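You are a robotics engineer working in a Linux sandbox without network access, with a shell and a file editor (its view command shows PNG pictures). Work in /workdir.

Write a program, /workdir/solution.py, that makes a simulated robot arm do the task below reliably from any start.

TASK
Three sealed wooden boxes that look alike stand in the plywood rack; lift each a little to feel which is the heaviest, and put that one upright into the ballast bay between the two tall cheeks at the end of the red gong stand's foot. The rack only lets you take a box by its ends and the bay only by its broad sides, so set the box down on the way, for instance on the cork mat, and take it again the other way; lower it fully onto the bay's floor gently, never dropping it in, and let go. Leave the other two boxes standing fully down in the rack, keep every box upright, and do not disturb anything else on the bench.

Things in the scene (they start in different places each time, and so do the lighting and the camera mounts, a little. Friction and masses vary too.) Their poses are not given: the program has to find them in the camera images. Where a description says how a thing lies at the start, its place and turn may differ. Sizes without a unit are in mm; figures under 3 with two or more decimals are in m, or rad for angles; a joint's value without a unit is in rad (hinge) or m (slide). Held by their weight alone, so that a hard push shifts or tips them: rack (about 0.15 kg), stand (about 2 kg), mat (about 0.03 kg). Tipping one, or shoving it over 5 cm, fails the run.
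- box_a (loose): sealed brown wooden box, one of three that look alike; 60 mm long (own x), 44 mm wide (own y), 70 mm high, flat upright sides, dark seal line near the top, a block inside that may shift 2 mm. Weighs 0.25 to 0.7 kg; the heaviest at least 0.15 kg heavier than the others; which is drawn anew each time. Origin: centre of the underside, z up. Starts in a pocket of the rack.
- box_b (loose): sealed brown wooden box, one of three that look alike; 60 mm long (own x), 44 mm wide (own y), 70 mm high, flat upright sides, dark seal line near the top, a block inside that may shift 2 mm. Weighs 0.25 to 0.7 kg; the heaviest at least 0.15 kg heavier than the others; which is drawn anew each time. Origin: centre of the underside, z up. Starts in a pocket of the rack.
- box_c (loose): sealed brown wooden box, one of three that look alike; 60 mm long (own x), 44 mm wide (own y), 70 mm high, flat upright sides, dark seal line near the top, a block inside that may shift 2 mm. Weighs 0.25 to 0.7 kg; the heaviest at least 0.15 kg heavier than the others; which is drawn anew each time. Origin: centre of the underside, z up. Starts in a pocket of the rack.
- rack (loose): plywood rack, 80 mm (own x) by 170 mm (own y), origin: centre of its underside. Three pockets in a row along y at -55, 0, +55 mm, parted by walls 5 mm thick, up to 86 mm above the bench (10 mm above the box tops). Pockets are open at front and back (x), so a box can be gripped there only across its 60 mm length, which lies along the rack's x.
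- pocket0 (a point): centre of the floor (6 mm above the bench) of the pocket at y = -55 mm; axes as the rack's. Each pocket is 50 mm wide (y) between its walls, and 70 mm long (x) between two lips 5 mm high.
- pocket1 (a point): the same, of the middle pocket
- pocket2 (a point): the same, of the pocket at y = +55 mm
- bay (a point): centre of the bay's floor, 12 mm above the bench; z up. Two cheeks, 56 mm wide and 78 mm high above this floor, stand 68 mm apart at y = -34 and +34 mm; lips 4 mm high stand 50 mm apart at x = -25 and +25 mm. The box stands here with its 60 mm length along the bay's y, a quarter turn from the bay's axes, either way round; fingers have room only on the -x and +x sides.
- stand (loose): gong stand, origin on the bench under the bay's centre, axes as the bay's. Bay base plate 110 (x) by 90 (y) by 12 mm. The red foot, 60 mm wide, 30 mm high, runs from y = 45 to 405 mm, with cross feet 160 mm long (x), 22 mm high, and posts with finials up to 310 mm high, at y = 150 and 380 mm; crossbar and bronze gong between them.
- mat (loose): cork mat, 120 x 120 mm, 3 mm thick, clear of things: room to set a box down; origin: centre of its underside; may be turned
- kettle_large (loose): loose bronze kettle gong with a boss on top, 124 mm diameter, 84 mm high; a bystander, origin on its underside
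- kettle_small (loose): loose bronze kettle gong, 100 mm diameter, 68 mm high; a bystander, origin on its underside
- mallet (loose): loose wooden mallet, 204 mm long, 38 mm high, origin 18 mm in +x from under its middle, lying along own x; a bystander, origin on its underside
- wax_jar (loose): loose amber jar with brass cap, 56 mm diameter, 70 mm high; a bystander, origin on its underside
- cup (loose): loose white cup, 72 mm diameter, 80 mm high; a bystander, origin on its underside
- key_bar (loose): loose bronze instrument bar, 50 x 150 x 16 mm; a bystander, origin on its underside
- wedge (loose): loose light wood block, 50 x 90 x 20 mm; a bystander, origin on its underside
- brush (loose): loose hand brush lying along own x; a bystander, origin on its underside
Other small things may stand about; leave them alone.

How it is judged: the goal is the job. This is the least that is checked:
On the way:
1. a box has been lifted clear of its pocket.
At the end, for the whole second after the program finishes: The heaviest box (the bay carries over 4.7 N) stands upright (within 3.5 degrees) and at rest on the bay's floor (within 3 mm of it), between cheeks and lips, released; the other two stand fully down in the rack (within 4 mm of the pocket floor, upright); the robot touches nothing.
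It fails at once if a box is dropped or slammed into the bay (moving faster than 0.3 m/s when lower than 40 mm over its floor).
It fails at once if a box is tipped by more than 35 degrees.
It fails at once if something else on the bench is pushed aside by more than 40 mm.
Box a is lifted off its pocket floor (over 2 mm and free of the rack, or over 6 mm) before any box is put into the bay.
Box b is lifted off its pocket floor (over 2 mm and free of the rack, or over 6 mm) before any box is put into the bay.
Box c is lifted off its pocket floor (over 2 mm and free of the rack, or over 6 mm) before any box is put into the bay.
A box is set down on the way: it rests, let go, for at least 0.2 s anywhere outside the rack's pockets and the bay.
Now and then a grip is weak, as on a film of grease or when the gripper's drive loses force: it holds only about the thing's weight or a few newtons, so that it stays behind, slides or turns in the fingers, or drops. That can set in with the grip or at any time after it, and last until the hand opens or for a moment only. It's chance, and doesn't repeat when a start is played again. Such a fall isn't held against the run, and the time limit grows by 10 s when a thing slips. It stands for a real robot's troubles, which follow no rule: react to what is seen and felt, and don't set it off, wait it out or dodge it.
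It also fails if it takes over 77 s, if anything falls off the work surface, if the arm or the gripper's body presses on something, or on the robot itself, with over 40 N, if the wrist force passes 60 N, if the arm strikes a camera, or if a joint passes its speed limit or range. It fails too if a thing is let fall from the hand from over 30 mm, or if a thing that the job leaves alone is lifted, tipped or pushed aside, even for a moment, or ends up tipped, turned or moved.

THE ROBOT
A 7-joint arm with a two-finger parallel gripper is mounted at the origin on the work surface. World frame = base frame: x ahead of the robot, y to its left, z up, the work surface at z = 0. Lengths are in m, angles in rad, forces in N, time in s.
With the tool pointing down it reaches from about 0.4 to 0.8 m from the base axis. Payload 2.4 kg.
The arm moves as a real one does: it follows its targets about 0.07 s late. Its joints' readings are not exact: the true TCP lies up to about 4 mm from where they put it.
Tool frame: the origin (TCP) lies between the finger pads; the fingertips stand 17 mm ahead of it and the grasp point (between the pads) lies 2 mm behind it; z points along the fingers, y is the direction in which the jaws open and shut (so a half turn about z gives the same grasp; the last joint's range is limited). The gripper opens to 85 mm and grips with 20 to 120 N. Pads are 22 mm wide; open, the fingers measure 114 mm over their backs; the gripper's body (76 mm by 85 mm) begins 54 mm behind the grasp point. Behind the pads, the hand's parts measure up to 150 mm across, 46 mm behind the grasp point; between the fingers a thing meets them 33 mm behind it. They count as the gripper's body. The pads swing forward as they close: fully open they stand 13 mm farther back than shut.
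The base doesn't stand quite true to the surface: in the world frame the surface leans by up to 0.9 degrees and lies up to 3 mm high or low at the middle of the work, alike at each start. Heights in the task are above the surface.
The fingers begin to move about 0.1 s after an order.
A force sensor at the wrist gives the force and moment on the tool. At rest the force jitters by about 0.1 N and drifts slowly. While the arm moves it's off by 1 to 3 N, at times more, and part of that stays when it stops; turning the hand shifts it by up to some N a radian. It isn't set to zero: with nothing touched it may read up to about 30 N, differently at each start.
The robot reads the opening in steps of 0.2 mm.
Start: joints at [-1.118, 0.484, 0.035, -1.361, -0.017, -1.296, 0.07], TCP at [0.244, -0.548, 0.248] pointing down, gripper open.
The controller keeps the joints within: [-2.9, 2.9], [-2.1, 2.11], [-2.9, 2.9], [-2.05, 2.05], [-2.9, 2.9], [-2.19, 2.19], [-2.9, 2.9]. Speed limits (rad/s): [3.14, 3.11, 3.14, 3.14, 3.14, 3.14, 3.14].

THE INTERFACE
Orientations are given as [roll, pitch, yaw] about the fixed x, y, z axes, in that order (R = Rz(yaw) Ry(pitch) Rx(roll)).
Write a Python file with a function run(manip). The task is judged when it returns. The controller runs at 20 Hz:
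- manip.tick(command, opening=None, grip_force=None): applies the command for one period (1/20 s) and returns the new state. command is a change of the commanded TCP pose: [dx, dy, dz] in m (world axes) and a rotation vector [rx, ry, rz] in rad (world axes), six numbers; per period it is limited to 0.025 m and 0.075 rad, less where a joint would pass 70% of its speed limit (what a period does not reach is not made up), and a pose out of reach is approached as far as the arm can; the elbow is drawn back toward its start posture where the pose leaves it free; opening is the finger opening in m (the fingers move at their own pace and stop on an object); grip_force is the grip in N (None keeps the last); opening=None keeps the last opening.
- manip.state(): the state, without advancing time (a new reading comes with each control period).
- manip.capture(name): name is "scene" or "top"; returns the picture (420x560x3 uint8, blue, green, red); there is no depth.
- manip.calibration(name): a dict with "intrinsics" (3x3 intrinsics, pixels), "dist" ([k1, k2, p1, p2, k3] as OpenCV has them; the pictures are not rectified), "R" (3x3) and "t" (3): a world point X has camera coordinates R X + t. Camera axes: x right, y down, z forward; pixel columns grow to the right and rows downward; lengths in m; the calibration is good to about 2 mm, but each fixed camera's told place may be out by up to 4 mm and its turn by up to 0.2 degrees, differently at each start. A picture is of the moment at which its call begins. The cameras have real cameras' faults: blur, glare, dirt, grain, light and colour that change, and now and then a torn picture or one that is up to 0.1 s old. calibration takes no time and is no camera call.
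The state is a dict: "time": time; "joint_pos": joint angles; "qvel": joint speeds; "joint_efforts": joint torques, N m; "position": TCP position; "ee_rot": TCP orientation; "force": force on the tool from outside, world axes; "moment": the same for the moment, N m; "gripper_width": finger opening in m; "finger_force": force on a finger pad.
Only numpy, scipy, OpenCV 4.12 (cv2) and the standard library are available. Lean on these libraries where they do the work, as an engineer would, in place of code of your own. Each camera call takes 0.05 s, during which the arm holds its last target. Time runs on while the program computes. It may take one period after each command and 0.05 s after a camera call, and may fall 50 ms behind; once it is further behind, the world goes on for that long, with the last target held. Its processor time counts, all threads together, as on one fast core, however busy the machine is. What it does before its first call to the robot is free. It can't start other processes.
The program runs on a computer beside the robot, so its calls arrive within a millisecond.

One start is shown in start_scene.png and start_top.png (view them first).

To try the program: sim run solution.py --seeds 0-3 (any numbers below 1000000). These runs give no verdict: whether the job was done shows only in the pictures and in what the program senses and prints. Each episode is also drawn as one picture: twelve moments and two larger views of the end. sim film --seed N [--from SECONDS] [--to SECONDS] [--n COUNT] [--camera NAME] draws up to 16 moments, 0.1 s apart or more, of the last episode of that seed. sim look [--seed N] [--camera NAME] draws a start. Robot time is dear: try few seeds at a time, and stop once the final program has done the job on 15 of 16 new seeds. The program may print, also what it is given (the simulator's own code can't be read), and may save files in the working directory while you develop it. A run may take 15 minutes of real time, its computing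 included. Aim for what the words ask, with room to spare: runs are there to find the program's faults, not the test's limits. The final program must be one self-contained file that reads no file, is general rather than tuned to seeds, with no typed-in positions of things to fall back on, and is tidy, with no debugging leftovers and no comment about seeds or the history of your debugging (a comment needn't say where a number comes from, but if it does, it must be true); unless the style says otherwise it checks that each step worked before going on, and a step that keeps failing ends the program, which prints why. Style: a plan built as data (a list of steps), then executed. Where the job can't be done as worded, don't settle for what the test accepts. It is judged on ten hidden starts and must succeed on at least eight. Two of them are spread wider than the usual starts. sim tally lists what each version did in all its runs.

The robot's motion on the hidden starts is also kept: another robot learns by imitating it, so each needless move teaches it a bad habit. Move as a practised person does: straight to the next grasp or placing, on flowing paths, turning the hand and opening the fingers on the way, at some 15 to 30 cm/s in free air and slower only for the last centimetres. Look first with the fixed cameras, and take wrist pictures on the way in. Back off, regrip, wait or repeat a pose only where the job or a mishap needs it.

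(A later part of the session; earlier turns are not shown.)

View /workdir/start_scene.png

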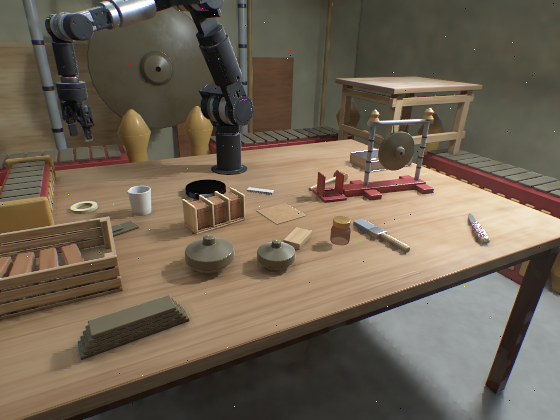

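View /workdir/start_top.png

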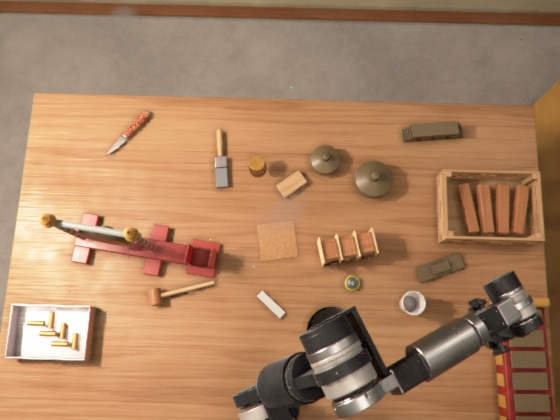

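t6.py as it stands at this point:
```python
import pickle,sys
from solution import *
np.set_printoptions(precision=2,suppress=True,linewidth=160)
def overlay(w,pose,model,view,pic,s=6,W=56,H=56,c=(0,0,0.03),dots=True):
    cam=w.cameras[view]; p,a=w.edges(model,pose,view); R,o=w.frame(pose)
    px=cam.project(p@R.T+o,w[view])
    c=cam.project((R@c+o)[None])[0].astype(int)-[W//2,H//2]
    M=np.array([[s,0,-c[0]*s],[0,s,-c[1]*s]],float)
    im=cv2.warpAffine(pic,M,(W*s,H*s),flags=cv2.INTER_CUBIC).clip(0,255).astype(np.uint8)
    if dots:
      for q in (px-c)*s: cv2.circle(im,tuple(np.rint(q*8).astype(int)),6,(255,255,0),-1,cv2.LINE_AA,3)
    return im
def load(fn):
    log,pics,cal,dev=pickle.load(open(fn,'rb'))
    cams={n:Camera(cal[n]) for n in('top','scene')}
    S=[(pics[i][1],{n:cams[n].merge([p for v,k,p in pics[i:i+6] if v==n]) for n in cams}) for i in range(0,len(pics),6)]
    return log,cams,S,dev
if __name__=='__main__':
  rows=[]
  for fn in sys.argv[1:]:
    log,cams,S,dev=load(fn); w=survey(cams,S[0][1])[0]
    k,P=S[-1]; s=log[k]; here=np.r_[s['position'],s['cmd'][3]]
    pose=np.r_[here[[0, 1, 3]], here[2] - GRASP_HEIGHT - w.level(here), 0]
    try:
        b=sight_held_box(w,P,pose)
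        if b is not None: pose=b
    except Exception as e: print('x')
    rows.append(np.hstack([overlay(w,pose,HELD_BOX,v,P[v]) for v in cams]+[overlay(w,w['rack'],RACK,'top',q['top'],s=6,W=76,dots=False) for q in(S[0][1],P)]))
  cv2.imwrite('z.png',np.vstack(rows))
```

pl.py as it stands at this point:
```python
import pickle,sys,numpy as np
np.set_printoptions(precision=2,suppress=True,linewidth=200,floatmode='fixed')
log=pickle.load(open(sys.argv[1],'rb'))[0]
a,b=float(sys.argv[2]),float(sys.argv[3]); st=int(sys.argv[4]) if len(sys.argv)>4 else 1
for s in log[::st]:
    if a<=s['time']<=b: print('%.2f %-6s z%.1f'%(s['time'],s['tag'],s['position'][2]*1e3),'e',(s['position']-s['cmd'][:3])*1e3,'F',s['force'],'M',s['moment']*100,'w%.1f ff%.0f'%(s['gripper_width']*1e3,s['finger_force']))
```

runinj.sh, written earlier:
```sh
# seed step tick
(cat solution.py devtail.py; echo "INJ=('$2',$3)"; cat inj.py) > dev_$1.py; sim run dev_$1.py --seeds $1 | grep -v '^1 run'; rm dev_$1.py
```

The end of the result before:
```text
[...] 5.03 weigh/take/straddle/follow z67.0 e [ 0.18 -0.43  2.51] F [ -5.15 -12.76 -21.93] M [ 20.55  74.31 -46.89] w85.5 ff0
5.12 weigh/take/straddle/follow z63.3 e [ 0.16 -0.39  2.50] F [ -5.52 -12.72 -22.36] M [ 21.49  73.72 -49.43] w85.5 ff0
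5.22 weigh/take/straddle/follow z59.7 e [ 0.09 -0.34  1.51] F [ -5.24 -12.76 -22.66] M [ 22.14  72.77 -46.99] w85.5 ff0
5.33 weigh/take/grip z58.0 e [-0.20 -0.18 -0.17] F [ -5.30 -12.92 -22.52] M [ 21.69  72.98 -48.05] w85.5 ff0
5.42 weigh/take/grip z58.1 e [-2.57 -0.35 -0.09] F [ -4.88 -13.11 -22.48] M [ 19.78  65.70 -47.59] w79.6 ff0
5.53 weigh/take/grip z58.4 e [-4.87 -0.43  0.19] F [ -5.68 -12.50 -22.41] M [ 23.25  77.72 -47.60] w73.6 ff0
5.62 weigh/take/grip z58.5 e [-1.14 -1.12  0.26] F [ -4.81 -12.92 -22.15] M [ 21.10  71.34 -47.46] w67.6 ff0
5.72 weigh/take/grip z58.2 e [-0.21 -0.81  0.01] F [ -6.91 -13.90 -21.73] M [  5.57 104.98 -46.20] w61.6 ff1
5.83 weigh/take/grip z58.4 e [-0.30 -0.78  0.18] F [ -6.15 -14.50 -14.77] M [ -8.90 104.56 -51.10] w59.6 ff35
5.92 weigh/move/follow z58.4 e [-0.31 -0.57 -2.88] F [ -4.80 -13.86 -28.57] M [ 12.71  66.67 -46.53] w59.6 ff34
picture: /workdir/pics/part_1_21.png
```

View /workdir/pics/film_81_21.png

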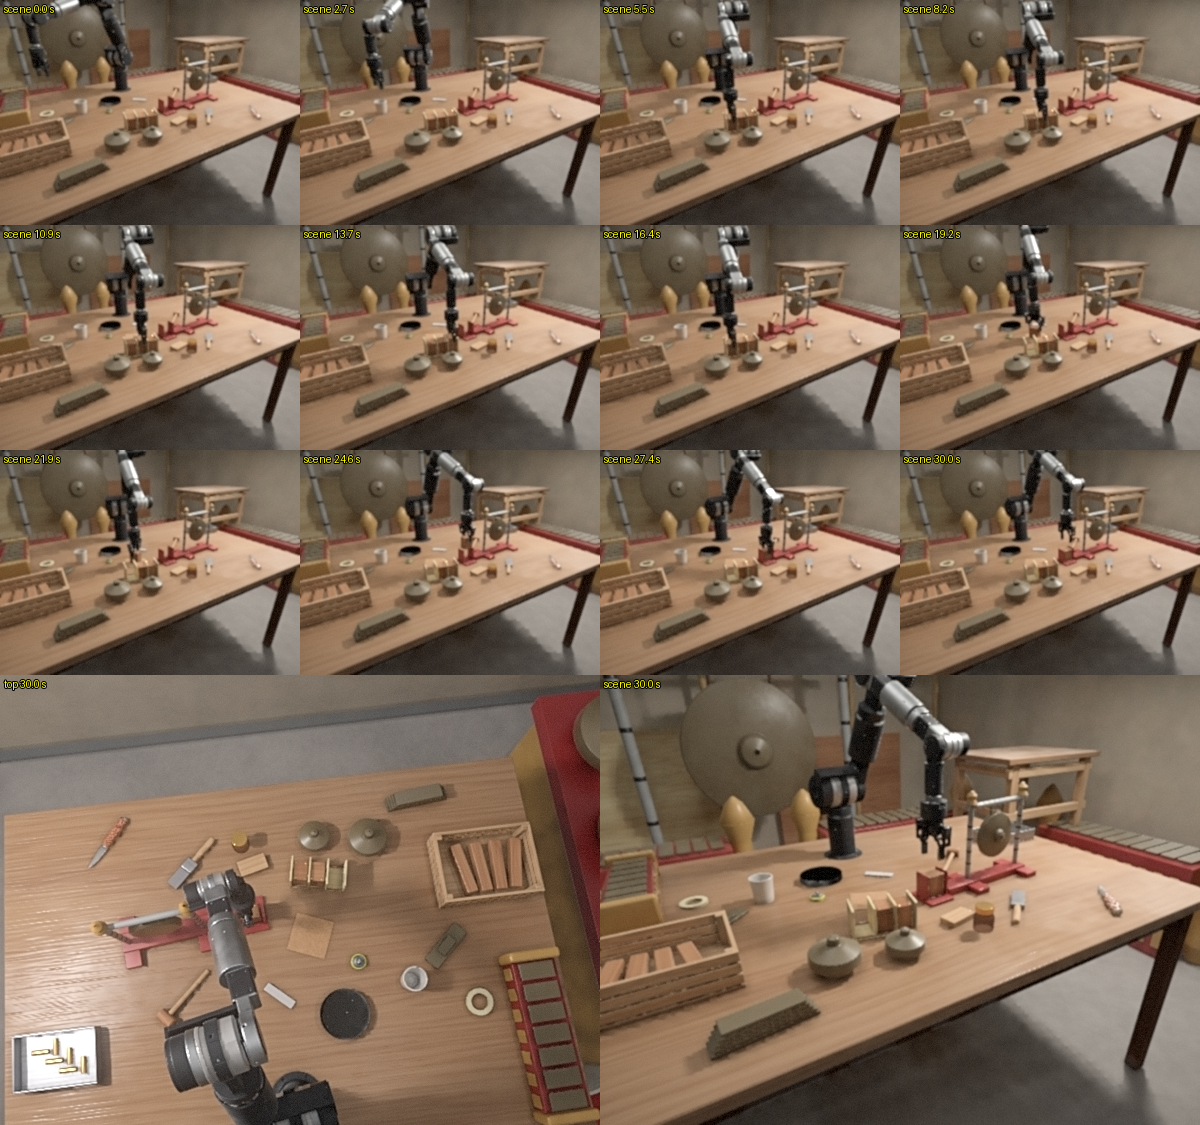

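```bash
cd /workdir; bash runinj.sh 24 line_up 1 > o_24.txt & bash runinj.sh 25 put_on_mat 9 > o_25.txt & bash runinj.sh 26 put_on_mat 30 > o_26.txt &  wait; cat o_2[456].txt; sed -n '/^# -* motion/,$p' solution.py; awk 'length>120' solution.py
```

```text
seed 24: ran (27.22 s, 1.43 s of it while the program computed)
  peaks (forces smoothed over 0.04 s; joint_speed as a share of its limit): {'wrist_N': 39.47, 'joint_speed': 0.36}
  printed:
    ('weigh', 2) has not worked out at 11.0 s; next: [('weigh', 2)]
    weights along the rack (N): [6.26, 3.76, 3.63]
    INJECT [0.457 0.225 0.171 1.662] 23.1917
    ('put_in_bay',) has not worked out at 23.6 s; next: [('find_box',), ('take_by_sides',), ('put_in_bay',)]
      score 0.83 [ 0.453  0.241 -1.309  0.012  0.   ]
      score 0.84 [ 0.454  0.242 -1.344  0.012  0.   ]
      score 0.79 [ 0.453  0.225 -1.571  0.012  0.   ]
      score 0.80 [ 0.451  0.228 -1.501  0.014  0.   ]
      score 0.79 [0.453 0.213 1.047 0.012 0.   ]
      score 0.80 [0.453 0.211 1.082 0.012 0.   ]
    stopped at ('find_box',): the fallen box is not seen standing upright
    logs/218270282.pkl
seed 24 drawn, picture: /workdir/pics/film_87_24.png
seed 25: ran (26.39 s, 2.04 s of it while the program computed)
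  peaks (forces smoothed over 0.04 s; joint_speed as a share of its limit): {'wrist_N': 59.34, 'joint_speed': 0.25}
  printed:
    ('weigh', 0) has not worked out at 5.8 s; next: [('weigh', 0)]
    ('weigh', 2) has not worked out at 14.1 s; next: [('weigh', 2)]
    weights along the rack (N): [6.01, 3.64, 3.61]
    INJECT [ 0.541 -0.237  0.096 -1.634] 18.525
    ('put_on_mat',) has not worked out at 18.8 s; next: [('find_box',)]
      score 0.97 [ 0.486 -0.237  0.     0.002  0.   ]
      score 1.02 [ 0.485 -0.236 -0.035  0.     0.   ]
      score 0.86 [ 0.554 -0.133  0.     0.002  0.   ]
      score 0.93 [ 0.557 -0.135 -0.07   0.006  0.   ]
      score 0.98 [ 0.478 -0.233  0.     0.002  0.   ]
      score 1.02 [ 0.48  -0.235 -0.07   0.006  0.   ]
    ('find_box',) has not worked out at 24.2 s; next: [('take_from_rack',), ('put_on_mat',)]
    stopped at ('take_from_rack',): the fingers do not go down beside the box
    logs/218268455.pkl
seed 25 drawn, picture: /workdir/pics/film_85_25.png
seed 26: ran (19.69 s, 1.49 s of it while the program computed)
  peaks (forces smoothed over 0.04 s; joint_speed as a share of its limit): {'wrist_N': 8.46, 'joint_speed': 0.2}
  printed:
    weights along the rack (N): [6.2, 3.35, 3.62]
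    INJECT [ 0.577 -0.132  0.165 -1.126] 15.975
    ('put_on_mat',) has not worked out at 16.2 s; next: [('find_box',)]
      score 0.73 [ 0.554 -0.163 -1.571  0.002  0.   ]
      score 0.74 [ 0.556 -0.162 -1.536  0.002  0.   ]
      score 0.88 [ 0.554 -0.167 -1.571  0.002  0.   ]
      score 0.92 [ 0.557 -0.169 -1.466 -0.003  0.   ]
      score 0.80 [ 0.558 -0.167 -1.571  0.002  0.   ]
      score 0.82 [ 0.558 -0.169 -1.536 -0.003  0.   ]
    stopped at ('find_box',): the fallen box is not seen standing upright
    logs/218250930.pkl
seed 26 drawn, picture: /workdir/pics/film_86_26.png
# ---------------------------------------------------------------- motion
DT = 0.05
FAST, BRISK, NEAR, GENTLE, CREEP = 0.28, 0.21, 0.1, 0.038, 0.016  # m/s
TURN_RATE, ACCELERATION = 1.3, 0.7
WRIST_RANGE = 2.6  # the hand's yaw either side of the arm's own direction
OPEN, GRIP_FORCE = 0.085, 30
GRASP_HEIGHT = 0.054  # the TCP over a held box's underside
CLEARANCE = 0.028  # under a carried box: as far as it can slide down and still be held
HOP = 0.05  # the rise that takes the open fingers over the rack's walls
LIFT = 0.011  # for weighing
LEVER = 0.155  # from the force sensor down to the TCP
KNOCK = 15  # N
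LIGHTEST, MARGIN = 2.45, 0.7  # N: the least a box weighs, and the lead that settles which is heaviest
MAX_TRIES = 5


class Failure(Exception):
    """The job cannot go on."""


class Slip(Exception):
    """The box has left the fingers, or has stayed behind."""


def raised(pose, height):
    return pose + [0, 0, height, 0]


def at_height(pose, z):
    return np.r_[pose[:2], z, pose[3]]


def apart(a, b):
    return np.linalg.norm(a[:2] - b[:2])


def flowing_path(start, legs):
    """Poses (x, y, z, yaw), one per period, along legs (goal, speed, radius of the bend at the goal)."""
    scale = np.array([1, 1, 1, 0.1])
    corners = [start * scale] + [leg[0] * scale for leg in legs]
    points, limits, u = [corners[0][None]], [[0]], np.linspace(0, 1, 41)[1:, None]
    for i, (_, speed, radius) in enumerate(legs):
        here, corner, beyond = points[-1][-1], corners[i + 1], corners[min(i + 2, len(legs))]
        before, after = np.linalg.norm(corner - here), np.linalg.norm(beyond - corner)
        bends = min(radius, before, after) > 1e-6
        enter = corner + (here - corner) * min(radius / before, 1) if bends else corner
        points.append(here + (enter - here) * u)
        limits.append(np.full(len(u), speed))
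        if bends:
            leave = corner + (beyond - corner) * min(radius / after, 0.5 if legs[i + 1][2] else 1)
            points.append((1 - u) ** 2 * enter + 2 * u * (1 - u) * corner + u ** 2 * leave)
            limits.append(speed + (legs[i + 1][1] - speed) * u[:, 0])
    points, limits = np.vstack(points), np.concatenate(limits)
    keep = np.r_[True, np.linalg.norm(np.diff(points, axis=0), axis=1) > 1e-8]
    points, speed = points[keep], limits[keep]
    if len(points) < 3:
        return []
    length = np.linalg.norm(np.diff(points, axis=0), axis=1)
    heading = np.diff(points, axis=0) / length[:, None]
    curvature = 2 * np.linalg.norm(np.diff(heading, axis=0), axis=1) / (length[1:] + length[:-1])
    speed[1:] = np.minimum(speed[1:], TURN_RATE * scale[3] / (np.abs(heading[:, 3]) + 1e-9))
    speed[1:-1] = np.minimum(speed[1:-1], np.sqrt(1.5 * ACCELERATION / (curvature + 1e-9)))
    speed[-1] = 0
    for i in range(len(length)):
        speed[i + 1] = min(speed[i + 1], np.sqrt(speed[i] ** 2 + 2 * ACCELERATION * length[i]))
    for i in reversed(range(len(length))):
        speed[i] = min(speed[i], np.sqrt(speed[i + 1] ** 2 + 2 * ACCELERATION * length[i]))
    times = np.r_[0, np.cumsum(2 * length / (speed[1:] + speed[:-1]))]
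    ticks = np.linspace(0, times[-1], int(np.ceil(times[-1] / DT)) + 1)[1:]
    return np.column_stack([np.interp(ticks, times, column) for column in (points / scale).T])


class Hand:
    """The downward-pointing gripper. Its pose is (x, y, z, yaw)."""

    def __init__(self, manip):
        self.manip, self.state = manip, manip.state()
        self.target, self.step = np.r_[self.state["position"], self.state["ee_rot"][2]], np.zeros(4)
        self.wrenches = [np.r_[self.state["force"], self.state["moment"]]] * 7
        self.tare = self.wrenches[0]  # the sensor's reading with nothing held
        self.span, self.weight = 0.0, 0.0  # of the held box
        self.pick, self.squeeze = self.target, 0.0  # where it was gripped, and the force on the pads then
        self.has_slid = False  # since it was gripped
        self.bearing = np.zeros(2)  # where it last touched down, from under the hand

    @property
    def pose(self):
        return np.r_[self.state["position"], self.target[3]]

    def load(self, periods=1):
        """The weight that hangs on the fingers."""
        return self.tare[2] - np.median([wrench[2] for wrench in self.wrenches[-periods:]])

    def is_empty(self):
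        return self.state["gripper_width"] < self.span - 0.004

    def is_unloaded(self):
        return self.load() < self.weight - max(2.0, 0.65 * self.weight)

    def tick(self, pose, opening=None):
        self.step, self.target = pose - self.target, pose
        self.state = self.manip.tick([*self.step[:3], 0, 0, self.step[3]], opening, GRIP_FORCE)
        self.wrenches.append(np.r_[self.state["force"], self.state["moment"]])

    def stay(self, periods, opening=None):
        for _ in range(periods):
            self.tick(self.target, opening)

    def follow(self, legs, limit):
        """Move along the legs; says whether the end was reached without meeting a force over the limit."""
        for pose in flowing_path(self.target, legs):
            self.tick(pose)
            if self.step[2] <= 0 and np.linalg.norm(self.wrenches[-1][:3] - self.tare[:3]) > limit:
                self.tick(raised(self.pose, 0.002))
                self.note_bearing(LEVER)
                return False
        return True

    def move(self, legs):
        if not self.follow(legs, KNOCK):
            raise Failure("the hand has met something")

    def straddle(self, legs):
        """Come down round a box whose place is not exact, making way if a fingertip lands on it."""
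        goal, jaws = legs[-1][0], rot_z(legs[-1][0][3])[:2, 1]
        for _ in range(3):
            if self.follow(legs, KNOCK / 2):
                return
            goal = goal + np.r_[0.007 * np.sign(self.bearing @ jaws) * jaws, 0, 0]
            legs = [(at_height(goal, self.target[2]), GENTLE, 0), (goal, GENTLE, 0)]
        raise Failure("the fingers do not go down beside the box")

    def note_bearing(self, lever):
        """Work out where the hardest of the last periods' pushes from below acted, and return its wrench."""
        hardest = max(self.wrenches[-3:], key=lambda wrench: wrench[2])
        force, moment = np.split(hardest - np.median(self.wrenches[-7:-3], 0), 2)
        self.bearing = ([-moment[1], moment[0]] - lever * force[:2]) / max(force[2], 2)
        return hardest

    def grip(self, span, feel=False):
        """Close on a box that is span wide; says whether it is there.

        With feel the fingers close slowly, and the hand gives way to the one that meets the box first.
        """
        jaws, opening = rot_z(self.target[3])[:2, 1], self.state["gripper_width"]
        self.span, widths, free, shift = span, [], [], None
        for _ in range(30):
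            opening = max(opening - (0.003 if feel else OPEN), span - 0.012)
            step = np.clip(shift or 0, -0.003, 0.003)
            self.tick(self.target + np.r_[step * jaws, 0, 0], opening)
            widths.append(self.state["gripper_width"])
            gap, wrench = (widths[-1] - span) / 2, self.wrenches[-1]
            if shift is not None:
                shift -= step
            elif feel and free and gap > 0.001:
                moment = wrench[3:] - np.median(free, 0)[3:]
                push = jaws @ [-moment[1], moment[0]] / LEVER
                shift = np.sign(push) * gap if abs(push) > 0.6 else None
            if shift is None and gap > 0.005:
                free.append(wrench)
            if len(widths) > 4 and widths[-2] - widths[-1] < 0.0005 and gap < 0.0015:
                break
        self.tare = np.median(free or [self.tare], 0)
        self.pick, self.squeeze, self.has_slid = self.pose, self.state["finger_force"], False
        return abs(widths[-1] - span) < 0.003

    def release(self, opening=OPEN):
        for _ in range(20):
            if self.state["gripper_width"] > min(self.span + 0.015, opening - 0.003):
                return
            self.stay(1, opening)
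        raise Failure("the fingers do not open")

    def carry(self, legs):
        """Move the held box; says whether it has touched down before the end."""
        light = 0
        for pose in flowing_path(self.target, legs):
            self.tick(pose)
            sinking = self.step[2] < 0 and np.linalg.norm(self.step[:2]) < 0.001
            if not sinking and np.linalg.norm(self.pose[:3] - self.pick[:3]) < 0.004:
                continue
            light = light + 1 if self.is_unloaded() else 0
            if self.is_empty() or light > 2:
                raise Slip
            # The force on the pads steps up or down when the box shifts between them.
            self.has_slid |= not light and abs(self.state["finger_force"] - self.squeeze) > 5
            if light and sinking:
                if self.has_landed():
                    return True
                return self.carry([leg for leg in legs if leg[0][2] < self.target[2]] or legs[-1:])
            if np.linalg.norm(self.wrenches[-1][:3] - self.tare[:3]) > KNOCK + self.weight:
                self.tick(self.pose - self.step)
                raise Failure("the box has met something on the way")
        return False

    def has_landed(self):
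        """Stop going down as the load falls away, and tell a touch-down from a passing slip."""
        self.tick(at_height(self.target, self.pose[2] - 0.0004))
        self.stay(1)
        if self.is_empty():
            raise Slip
        return self.note_bearing(LEVER + GRASP_HEIGHT)[2] > self.tare[2] + 1 or self.is_unloaded()

    def lower(self, goal, route=()):
        """Carry the box along the route and on down until it bears on something, as it should at the goal."""
        slow = raised(goal, 0.003)
        legs = [*route, (slow, GENTLE, 0)] if route or self.target[2] > slow[2] else []
        if not self.carry(legs + [(raised(goal, -0.012), CREEP, 0)]):
            raise Failure("nothing is felt where the box should come to rest")

    def lower_beside(self, place, goal):
        """Ease the box off what it bears on, shift it to a place close by and lower it again."""
        over = at_height(np.r_[place[:2], goal[2:]], self.pose[2] + 0.002)
        self.move([(at_height(self.target, over[2]), CREEP, 0.001), (over, CREEP, 0)])
        self.stay(2)
        self.lower(at_height(over, goal[2]))

    def seat(self, goal, route):
        """Lower the box to the bay's floor, shifting off a cheek or a lip if it lands on one."""
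        pads, jaws = rot_z(goal[3])[:2, :2].T
        self.lower(goal, route)
        for _ in range(4):
            if self.pose[2] < goal[2] + 0.045:
                break
            self.lower_beside(self.target[:2] - 0.003 * np.sign(self.bearing @ pads) * pads, goal)
        else:
            raise Failure("the box does not go down between the cheeks")
        first, away = self.pose, -np.sign(self.bearing @ jaws) * jaws
        if 0.55 * LIP < first[2] - goal[2] < 2 * LIP and abs(self.bearing @ jaws) > 0.012 and not self.has_slid:
            # If neither shift lets it sink, it was on the floor already and goes back to the middle.
            for shift in (0.003, 0.0055, 0):
                self.lower_beside(first[:2] + shift * away, goal)
                if self.pose[2] < first[2] - LIP / 2:
                    break


# ---------------------------------------------------------------- the job
class Job:
    """The steps of the plan. A step that has not worked out returns the steps that will make up for it."""

    def __init__(self, manip):
        self.manip, self.hand = manip, Hand(manip)
        self.cameras = {view: Camera(manip.calibration(view)) for view in ("top", "scene")}
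        self.world = self.first_pictures = None
        self.pockets, self.weights = [], {}  # the grasp in each pocket, nearest first, and what its box weighs
        self.offset = np.zeros(3)  # from where the cameras see a thing to where the hand finds it
        self.heaviest, self.in_hand = None, False
        self.stood = None  # the grasp by the broad sides, where the heaviest box stands outside the rack

    def photograph(self):
        frames = [[self.manip.capture(view) for view in self.cameras] for _ in range(3)]
        return {view: camera.merge(stack) for (view, camera), stack in zip(self.cameras.items(), zip(*frames))}

    def grasp_at(self, underside, yaw):
        """The hand's pose for a box, at whichever of the two yaws is nearer and within the wrist's range."""
        now = self.hand.target[3]
        yaws = now + wrap(yaw - now, np.pi) + np.pi * np.array([0, -1, 1])
        yaws = yaws[np.abs(yaws - np.arctan2(underside[1], underside[0])) < WRIST_RANGE]
        return np.r_[underside + self.offset + [0, 0, GRASP_HEIGHT], yaws[np.abs(yaws - now).argmin()]]

    def take(self, grasp, span, feel=False):
        """Bring the open hand down on a box and grip it; says whether it is there."""
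        hand, over = self.hand, raised(grasp, HOP)
        hand.release()
        start, turn = hand.target, np.array([0, 0, 0, grasp[3] - hand.target[3]])
        near = raised(grasp, 0.032 if feel else 0.02)
        if apart(start, grasp) > 0.01 and start[2] > over[2]:
            legs = [(raised(over, 0.04), FAST, 0.06), (near, FAST, 0)]
        elif apart(start, grasp) > 0.01:
            legs = [(at_height(start, over[2]), FAST, 0.025), (over, FAST, 0.025), (near, FAST, 0)]
        elif abs(turn[3]) > 0.2:
            top = max(start[2], grasp[2] + 0.028)
            legs = [(at_height(start + share * turn, top), FAST, 0.02) for share in (0.15, 0.75)]
        else:
            legs = []
        hand.straddle(legs + [(grasp, GENTLE if feel else NEAR, 0)])
        return hand.grip(span, feel)

    def look(self):
        self.first_pictures = self.photograph()
        self.world, missing = survey(self.cameras, self.first_pictures)
        if missing:
            print(f"the {missing} is not found in the pictures")
            return [("look",)]
        yaw = self.world["rack"][2] + np.pi / 2
        self.pockets = [self.grasp_at(self.world.point("rack", [0, y, POCKET_FLOOR]), yaw) for y in POCKETS_Y]
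        self.pockets.sort(key=lambda grasp: apart(grasp, self.hand.target))

    def weigh(self, pocket):
        """Lift a box a little, feel its weight and put it back, unless that shows it to be the heaviest."""
        hand, again = self.hand, [("weigh", pocket)]
        if not self.take(self.pockets[pocket], BOX_L, feel=not self.weights):
            return again
        # Where the fingers found the box also corrects all the grasps to come.
        error = hand.target - self.pockets[pocket]
        self.pockets, self.offset = [grasp + error for grasp in self.pockets], self.offset + error[:3]
        rest = at_height(hand.target, hand.pick[2])
        hand.move([(raised(rest, LIFT), NEAR / 2, 0)])
        hand.stay(6)
        hand.weight = hand.load(4)
        if hand.is_empty() or hand.weight < 0.75 * LIGHTEST:
            return again
        others = [weight for p, weight in self.weights.items() if p != pocket]
        self.in_hand = len(others) == 2 and hand.weight > max(others) + MARGIN
        if not self.in_hand:
            try:
                hand.lower(rest)
            except Slip:
                return again
            # A box that touches down early has slid in the fingers, and may never have hung free.
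            if hand.pose[2] > rest[2] + 0.004:
                return again
        self.weights[pocket] = hand.weight

    def choose(self):
        first, second, _ = sorted(self.weights, key=self.weights.get, reverse=True)
        print("weights along the rack (N):", [round(float(w), 2) for _, w in sorted(self.weights.items())])
        if self.weights[first] < self.weights[second] + MARGIN:
            del self.weights[first], self.weights[second]
            return [("weigh", second), ("weigh", first), ("choose",)]
        self.heaviest = first

    def take_from_rack(self):
        if not self.in_hand and not self.take(self.pockets[self.heaviest], BOX_L):
            return [("take_from_rack",)]
        self.hand.weight, self.in_hand = self.weights[self.heaviest], False

    def put_on_mat(self):
        """Stand the box on the mat; if it is held by its ends, turned half-way to how the bay needs it."""
        hand, start = self.hand, self.hand.target
        mat = self.world.point("mat", [0, 0, MAT_TOP])
        turn = np.copysign(np.pi / 4, np.arctan2(mat[1], mat[0]) - start[3]) * (hand.span == BOX_L)
        goal = np.r_[mat + self.offset + [0, 0, GRASP_HEIGHT], start[3] + turn]
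        top = max(start[2] + 0.02, self.world.level(start) + RACK_TOP + CLEARANCE + GRASP_HEIGHT)
        try:
            hand.lower(goal, [(at_height(start, top), BRISK, CLEARANCE), (at_height(goal, top), BRISK, 0.06),
                              (raised(goal, CLEARANCE), BRISK, 0)])
        except Slip:
            pocket = self.pockets[self.heaviest]
            if apart(hand.pose, pocket) < 0.004 and hand.pose[2] < pocket[2] + RACK_TOP:
                return [("take_from_rack",), ("put_on_mat",)]
        if apart(hand.pose, goal) > 0.005 or hand.pose[2] > goal[2] + 1.5 * CLEARANCE:
            return [("find_box",)]
        self.stood = goal + [0, 0, 0, 2 * turn]

    def take_by_sides(self):
        if not self.take(self.stood, BOX_W, feel=apart(self.stood, self.hand.target) > 0.01):
            return [("find_box",), ("take_by_sides",)]

    def line_up(self):
        """The hand's place at which the held box will stand in the bay, or None if the box hangs askew."""
        hand, world = self.hand, self.world
        hand.stay(2)
        pictures = self.photograph()
        hand.stay(1)
        if hand.is_empty() or hand.is_unloaded():
            raise Slip
        here, from_mat = hand.pose, apart(hand.pick, world["mat"]) < 0.03
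        support = world.level(hand.pick) + MAT_TOP if from_mat else hand.pick[2] - GRASP_HEIGHT
        expected = np.r_[(here[:3] - self.offset)[:2], here[3], support + here[2] - hand.pick[2] - world.level(here), 0]
        box = sight_held_box(world, pictures, expected, from_mat and not hand.has_slid)
        if box is None:
            print("the held box is not made out in the pictures; it goes in by feel")
            box = expected
        if abs(box[4]) > np.radians(5):
            return None
        axes, underside = world.frame(box)
        lean = np.r_[axes[:2, 2], 0] * BOX_H / 2
        return here[:3] + world.point("stand", [0, 0, BAY_FLOOR]) - underside - lean

    def put_in_bay(self):
        """Carry the box over the bay, line it up by the cameras and lower it to the floor."""
        hand, start, again = self.hand, self.hand.target, [("take_by_sides",), ("put_in_bay",)]
        bay = self.grasp_at(self.world.point("stand", [0, 0, BAY_FLOOR]), self.world["stand"][2] + np.pi / 2)
        over = raised(bay, CHEEK_TOP - BAY_FLOOR + CLEARANCE)
        try:
            hand.carry([(at_height(start, over[2]), BRISK, 0.05), (over, BRISK, 0)])
            place = self.line_up()
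            if place is None:
                return [("put_on_mat",)] + again
            goal = np.r_[place, bay[3]]
            mouth = raised(goal, CHEEK_TOP - BAY_FLOOR)
            hand.seat(goal, [(raised(mouth, 0.014), NEAR, 0.006), (raised(mouth, 0.006), NEAR, 0),
                             (raised(mouth, -0.008), GENTLE, 0), (raised(goal, CLEARANCE), NEAR, 0)])
        except Slip:
            if apart(hand.pose, bay) < 0.02 and hand.pose[2] < bay[2] + CHEEK_TOP - BAY_FLOOR:
                self.stood = at_height(hand.target, bay[2])
            elif apart(hand.pose, start) > 0.004 or hand.pose[2] > start[2] + 2 * CLEARANCE:
                return [("find_box",)] + again
            return again
        # A box that stops far short has slid or turned in the fingers since the pictures were taken.
        if hand.pose[2] > goal[2] + 2 * LIP:
            return [("put_in_bay",)]

    def leave(self):
        hand = self.hand
        hand.release(0.07)
        hand.move([(raised(hand.target, 0.08), BRISK, 0)])
        hand.stay(2)
        if hand.load(3) > LIGHTEST:
            raise Failure("something still hangs on the hand")

    def has_room(self, grasp):
        """Whether the open fingers come down clear of the rack and the stand."""
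        backs = grid(spread(0.014, 0.007), [-0.06, -0.05, -0.04, 0.04, 0.05, 0.06], [-0.02]) @ rot_z(grasp[3]).T
        up = np.tile([1e-6, 1e-6, 1], (len(backs), 1))
        return not any(rays_hit(self.world.local(name, grasp[:3] + backs), up, model.blocks).any()
                       for name, model in (("rack", RACK), ("stand", STAND)))

    def find_box(self):
        """Move the arm out of the cameras' way and find where the box has come down."""
        hand, world, lost = self.hand, self.world, self.hand.pose
        hand.stay(3, OPEN)
        aside = np.r_[(rot_z(-0.4) @ lost[:3])[:2], 0.26, lost[3] - 0.4]
        hand.move([(at_height(hand.target, max(lost[2], 0.2)), FAST, 0.04), (aside, FAST, 0)])
        by_rack, by_bay = apart(lost, world["rack"]) < 0.12, apart(lost, world["stand"]) < 0.08
        heights = [MAT_TOP / 2] + [RACK_TOP - 0.002] * int(by_rack) + [BAY_FLOOR] * int(by_bay)
        box = sight_fallen_box(world, self.first_pictures, self.photograph(), lost, heights)
        pocket = self.pockets[self.heaviest]
        if apart(lost if box is None else box, pocket) < 0.025 and (box is None or box[3] < FOOT_TOP):
            hand.move([(raised(pocket, 0.11), FAST, 0), (raised(pocket, HOP), GENTLE, 0)])
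            return [("take_from_rack",), ("put_on_mat",)]
        if box is None:
            raise Failure("the fallen box is not seen standing upright")
        underside = world.frame(box)[1]
        self.stood = self.grasp_at(underside, box[2])
        if not self.has_room(self.stood) or box[3] > FOOT_TOP:
            self.stood = self.grasp_at(underside, box[2] + np.pi / 2)
            if not self.has_room(self.stood):
                raise Failure("the fingers have no room round the fallen box")
            return [("take_by_ends",), ("put_on_mat",)]

    def take_by_ends(self):
        if not self.take(self.stood, BOX_L, feel=True):
            raise Failure("the fallen box is not where it was seen")


PLAN = [
    ("look",),
    ("weigh", 0),
    ("weigh", 1),
    ("weigh", 2),
    ("choose",),
    ("take_from_rack",),
    ("put_on_mat",),
    ("take_by_sides",),
    ("put_in_bay",),
    ("leave",),
]


def run(manip):
    job, steps, tries = Job(manip), list(PLAN), Counter()
    while steps:
        step = steps.pop(0)
        tries[step] += 1
        try:
            if tries[step] > MAX_TRIES:
                raise Failure(f"it has gone wrong {MAX_TRIES} times")
            remedy = getattr(job, step[0])(*step[1:]) or []
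        except Failure as reason:
            print(f"stopped at {step}: {reason}")
            return
        if remedy:
            print(f"{step} has not worked out at {job.hand.state['time']:.1f} s; next: {remedy}")
        steps = remedy + steps
    print("the heaviest box stands in the bay")
```

```bash
cd /workdir; cat > t10.py <<'E'
from t6 import *
rows=[]
for fn in sys.argv[1:]:
    log,cams,S,dev=load(fn); w=survey(cams,S[0][1])[0]; k,P=S[-1]
    i=[j for j,s in enumerate(log) if 'find_box' in s['tag']][0]; p=log[i]['position']; pose=np.r_[p[:2],0,0.02,0]
    print(fn,p,w['rack'],w['stand'])
    rows.append(np.hstack([overlay(w,pose,BOX,v,Q[v],s=5,W=80,H=70,dots=False) for Q in(S[0][1],P) for v in cams]))
cv2.imwrite('z.png',np.vstack(rows))
E
python3 t10.py logs/218270282.pkl logs/218268455.pkl logs/218250930.pkl; python3 pl.py logs/218270282.pkl 0 30 | awk '{if($0~/F \[/) print}' > /tmp/a; python3 - <<'E'
import pickle,numpy as np
for fn in('218270282','218268455'):
    log=pickle.load(open(f'/workdir/logs/{fn}.pkl','rb'))[0]; f0=log[0]['force']
    for s in log:
        if np.linalg.norm(s['force']-f0)>27: print(fn,round(s['time'],2),s['tag'],s['position'].round(4),(s['force']-f0).round(1))
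E
python3 pl.py logs/218268455.pkl 18.2 19 | cut -c1-150; python3 pl.py logs/218270282.pkl 10.2 11.2 | cut -c1-150
```

View /workdir/z.png

```text
logs/218270282.pkl [0.46 0.23 0.17] [ 0.41 -0.3   0.  ] [0.46 0.23 0.09]
logs/218268455.pkl [ 0.54 -0.24  0.16] [ 0.54 -0.18 -0.06] [0.6  0.21 0.04]
logs/218250930.pkl [ 0.55 -0.08  0.17] [ 0.64 -0.21  0.11] [ 0.6   0.15 -0.11]
218270282 10.94 weigh/lower/carry [ 0.4149 -0.2495  0.0652] [-2.1 10.2 38.7]
218270282 10.99 weigh/lower/carry/has_landed [ 0.415  -0.2493  0.0651] [-4.3  6.9 38.4]
218270282 12.79 weigh/lower/carry [ 0.4143 -0.2496  0.0619] [-0.6  3.9 32.9]
218268455 13.97 weigh/lower/carry [ 0.5502 -0.128   0.0618] [-1.5  3.7 30.9]
218268455 24.59 take_from_rack/take/straddle/follow [ 0.5428 -0.2378  0.0878] [ 2.4  6.3 73.8]
218268455 24.64 take_from_rack/take/straddle/follow [ 0.5436 -0.2382  0.0878] [-1.8  6.7 49.2]
18.23 put_on_mat/lower/carry z57.5 e [ 0.25  0.44 -3.10] F [ 1.13 -9.47 -5.36] M [26.23 -2.94 14.24] w59.6 ff35
18.27 put_on_mat/lower/carry z59.0 e [-0.53  0.65 -5.90] F [ 1.37 -9.24 -6.10] M [29.63 -1.85 13.47] w59.6 ff35
18.32 put_on_mat/lower/carry z62.0 e [-1.73  0.88 -8.82] F [ 0.81 -9.50 -6.24] M [29.42  8.60 11.71] w59.6 ff35
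18.38 put_on_mat/lower/carry z67.4 e [ -2.31   0.93 -11.14] F [ 0.45 -9.83 -6.63] M [30.48  7.87 13.12] w59.6 ff35
18.43 put_on_mat/lower/carry z75.2 e [ -2.02   0.68 -12.78] F [ 0.75 -9.72 -6.74] M [28.57  2.89 13.16] w59.6 ff35
18.48 put_on_mat/lower/carry z84.9 e [ -1.44   0.33 -13.51] F [ 1.02 -9.19 -6.33] M [27.81 -0.26 14.88] w59.6 ff35
18.52 put_on_mat/lower/carry z95.6 e [ -1.01   0.06 -13.20] F [ 0.85 -9.69 -5.86] M [28.88  0.43 13.63] w59.6 ff35
18.57 put_on_mat/lower/carry z106.6 e [ -0.71  -0.13 -12.59] F [ 0.15 -9.16 -4.97] M [27.41  1.80 13.56] w59.6 ff35
18.62 put_on_mat/lower/carry z117.4 e [ -0.49  -0.16 -12.13] F [ 0.27 -9.60 -5.22] M [28.88  3.67 14.25] w59.6 ff35
18.68 put_on_mat/lower/carry z128.4 e [ -0.17  -0.40 -11.54] F [ 0.09 -9.92 -0.11] M [25.42  3.30 14.46] w63.6 ff0
18.73 put_on_mat/lower/carry z139.3 e [ 0.76 -1.99 -9.83] F [  0.34 -10.45   0.77] M [20.08  1.19 13.77] w64.1 ff0
18.77 put_on_mat/lower/carry z149.1 e [ 1.96 -4.73 -6.85] F [  1.17 -10.65   1.02] M [20.95  1.61 11.30] w64.1 ff0
18.82 find_box z156.8 e [ 1.33 -3.31  0.78] F [ 1.24 -9.51  2.39] M [28.02  5.45 14.38] w64.1 ff0
18.88 find_box z160.2 e [ 1.36 -2.18  4.20] F [ 1.00 -9.32  1.71] M [26.59  5.23 14.74] w58.2 ff0
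18.93 find_box z160.3 e [ 1.44 -1.74  4.28] F [ 0.77 -9.58  0.76] M [25.72  2.35 12.39] w64.1 ff0
18.98 find_box/move/follow z159.4 e [ 1.09 -1.47  2.55] F [ 0.98 -9.59  0.25] M [24.99  1.78 13.32] w71.0 ff0
10.24 weigh/move/follow z60.2 e [-1.43 -0.21 -3.90] F [-3.12 -2.38  1.53] M [16.95  2.17  8.12] w59.6 ff33
10.29 weigh/move/follow z62.5 e [-1.59 -0.14 -3.96] F [-2.87 -2.25  1.63] M [17.17  3.86  5.30] w59.6 ff33
10.34 weigh/move/follow z65.4 e [-1.11 -0.32 -3.29] F [-2.73 -2.64  1.79] M [15.23  0.31  7.17] w59.6 ff33
10.39 weigh/move/follow z68.2 e [-0.45 -0.53 -1.32] F [-2.72 -2.60  2.19] M [16.57  0.45  7.80] w59.6 ff33
10.44 weigh  z70.1 e [ 0.17 -0.73  0.51] F [-2.53 -2.93  2.29] M [14.79 -1.58  6.87] w59.6 ff33
10.49 weigh  z70.7 e [ 0.47 -0.83  1.13] F [-2.35 -3.01  3.15] M [10.05 -0.11  7.25] w59.6 ff31
10.54 weigh  z70.6 e [ 0.36 -0.60  1.09] F [-3.26 -2.17  1.13] M [23.88  6.41  6.66] w59.4 ff42
10.59 weigh  z70.6 e [ 0.35 -0.46  1.09] F [-3.15 -2.55  1.17] M [17.99  7.41  6.45] w59.4 ff42
10.64 weigh  z70.7 e [ 0.37 -0.43  1.13] F [-2.82 -2.50  1.77] M [17.97  3.79  5.87] w59.4 ff42
10.69 weigh  z70.6 e [ 0.33 -0.42  1.09] F [-2.49 -2.64  1.89] M [14.93  0.14  8.58] w59.4 ff42
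10.74 weigh/lower/carry z70.5 e [ 0.25 -0.38  1.79] F [-2.36 -2.71  2.09] M [15.55 -1.50  7.39] w59.4 ff42
10.79 weigh/lower/carry z69.9 e [ 0.09 -0.29  3.07] F [-2.75 -2.72  2.21] M [16.93  5.57  5.82] w59.4 ff42
10.84 weigh/lower/carry z68.6 e [ 0.51 -0.50  3.66] F [-2.40 -2.60  2.18] M [17.02  0.02  6.51] w59.4 ff42
10.89 weigh/lower/carry z66.8 e [ 1.10 -0.81  3.73] F [-1.94 -2.87  2.35] M [14.19 -3.02  5.57] w59.4 ff42
10.94 weigh/lower/carry z65.2 e [ 1.26 -0.63  3.82] F [-4.98  7.13 43.92] M [135.73 105.83  -6.20] w59.4 ff47
10.99 weigh/lower/carry/has_landed z65.1 e [ 1.32 -0.47  0.31] F [-7.18  3.83 43.60] M [ 52.90 147.37  -8.96] w59.4 ff47
11.04 weigh/lower/carry/has_landed z65.5 e [ 1.24 -0.80  0.72] F [-3.02 -1.84  9.13] M [15.21 21.51  6.25] w59.4 ff43
11.09 weigh/take/release z65.6 e [ 1.22 -0.85  0.80] F [-2.12 -1.56  6.43] M [27.06  2.41  7.20] w59.4 ff43
11.14 weigh/take/release z65.6 e [ 1.23 -0.81  0.80] F [-2.65 -2.47  6.38] M [ 9.49 13.76  3.33] w59.4 ff43
11.19 weigh/take/release z65.5 e [ 1.08 -0.67  0.71] F [-2.30 -2.69  5.76] M [14.95 -1.96  7.81] w65.3 ff0
```

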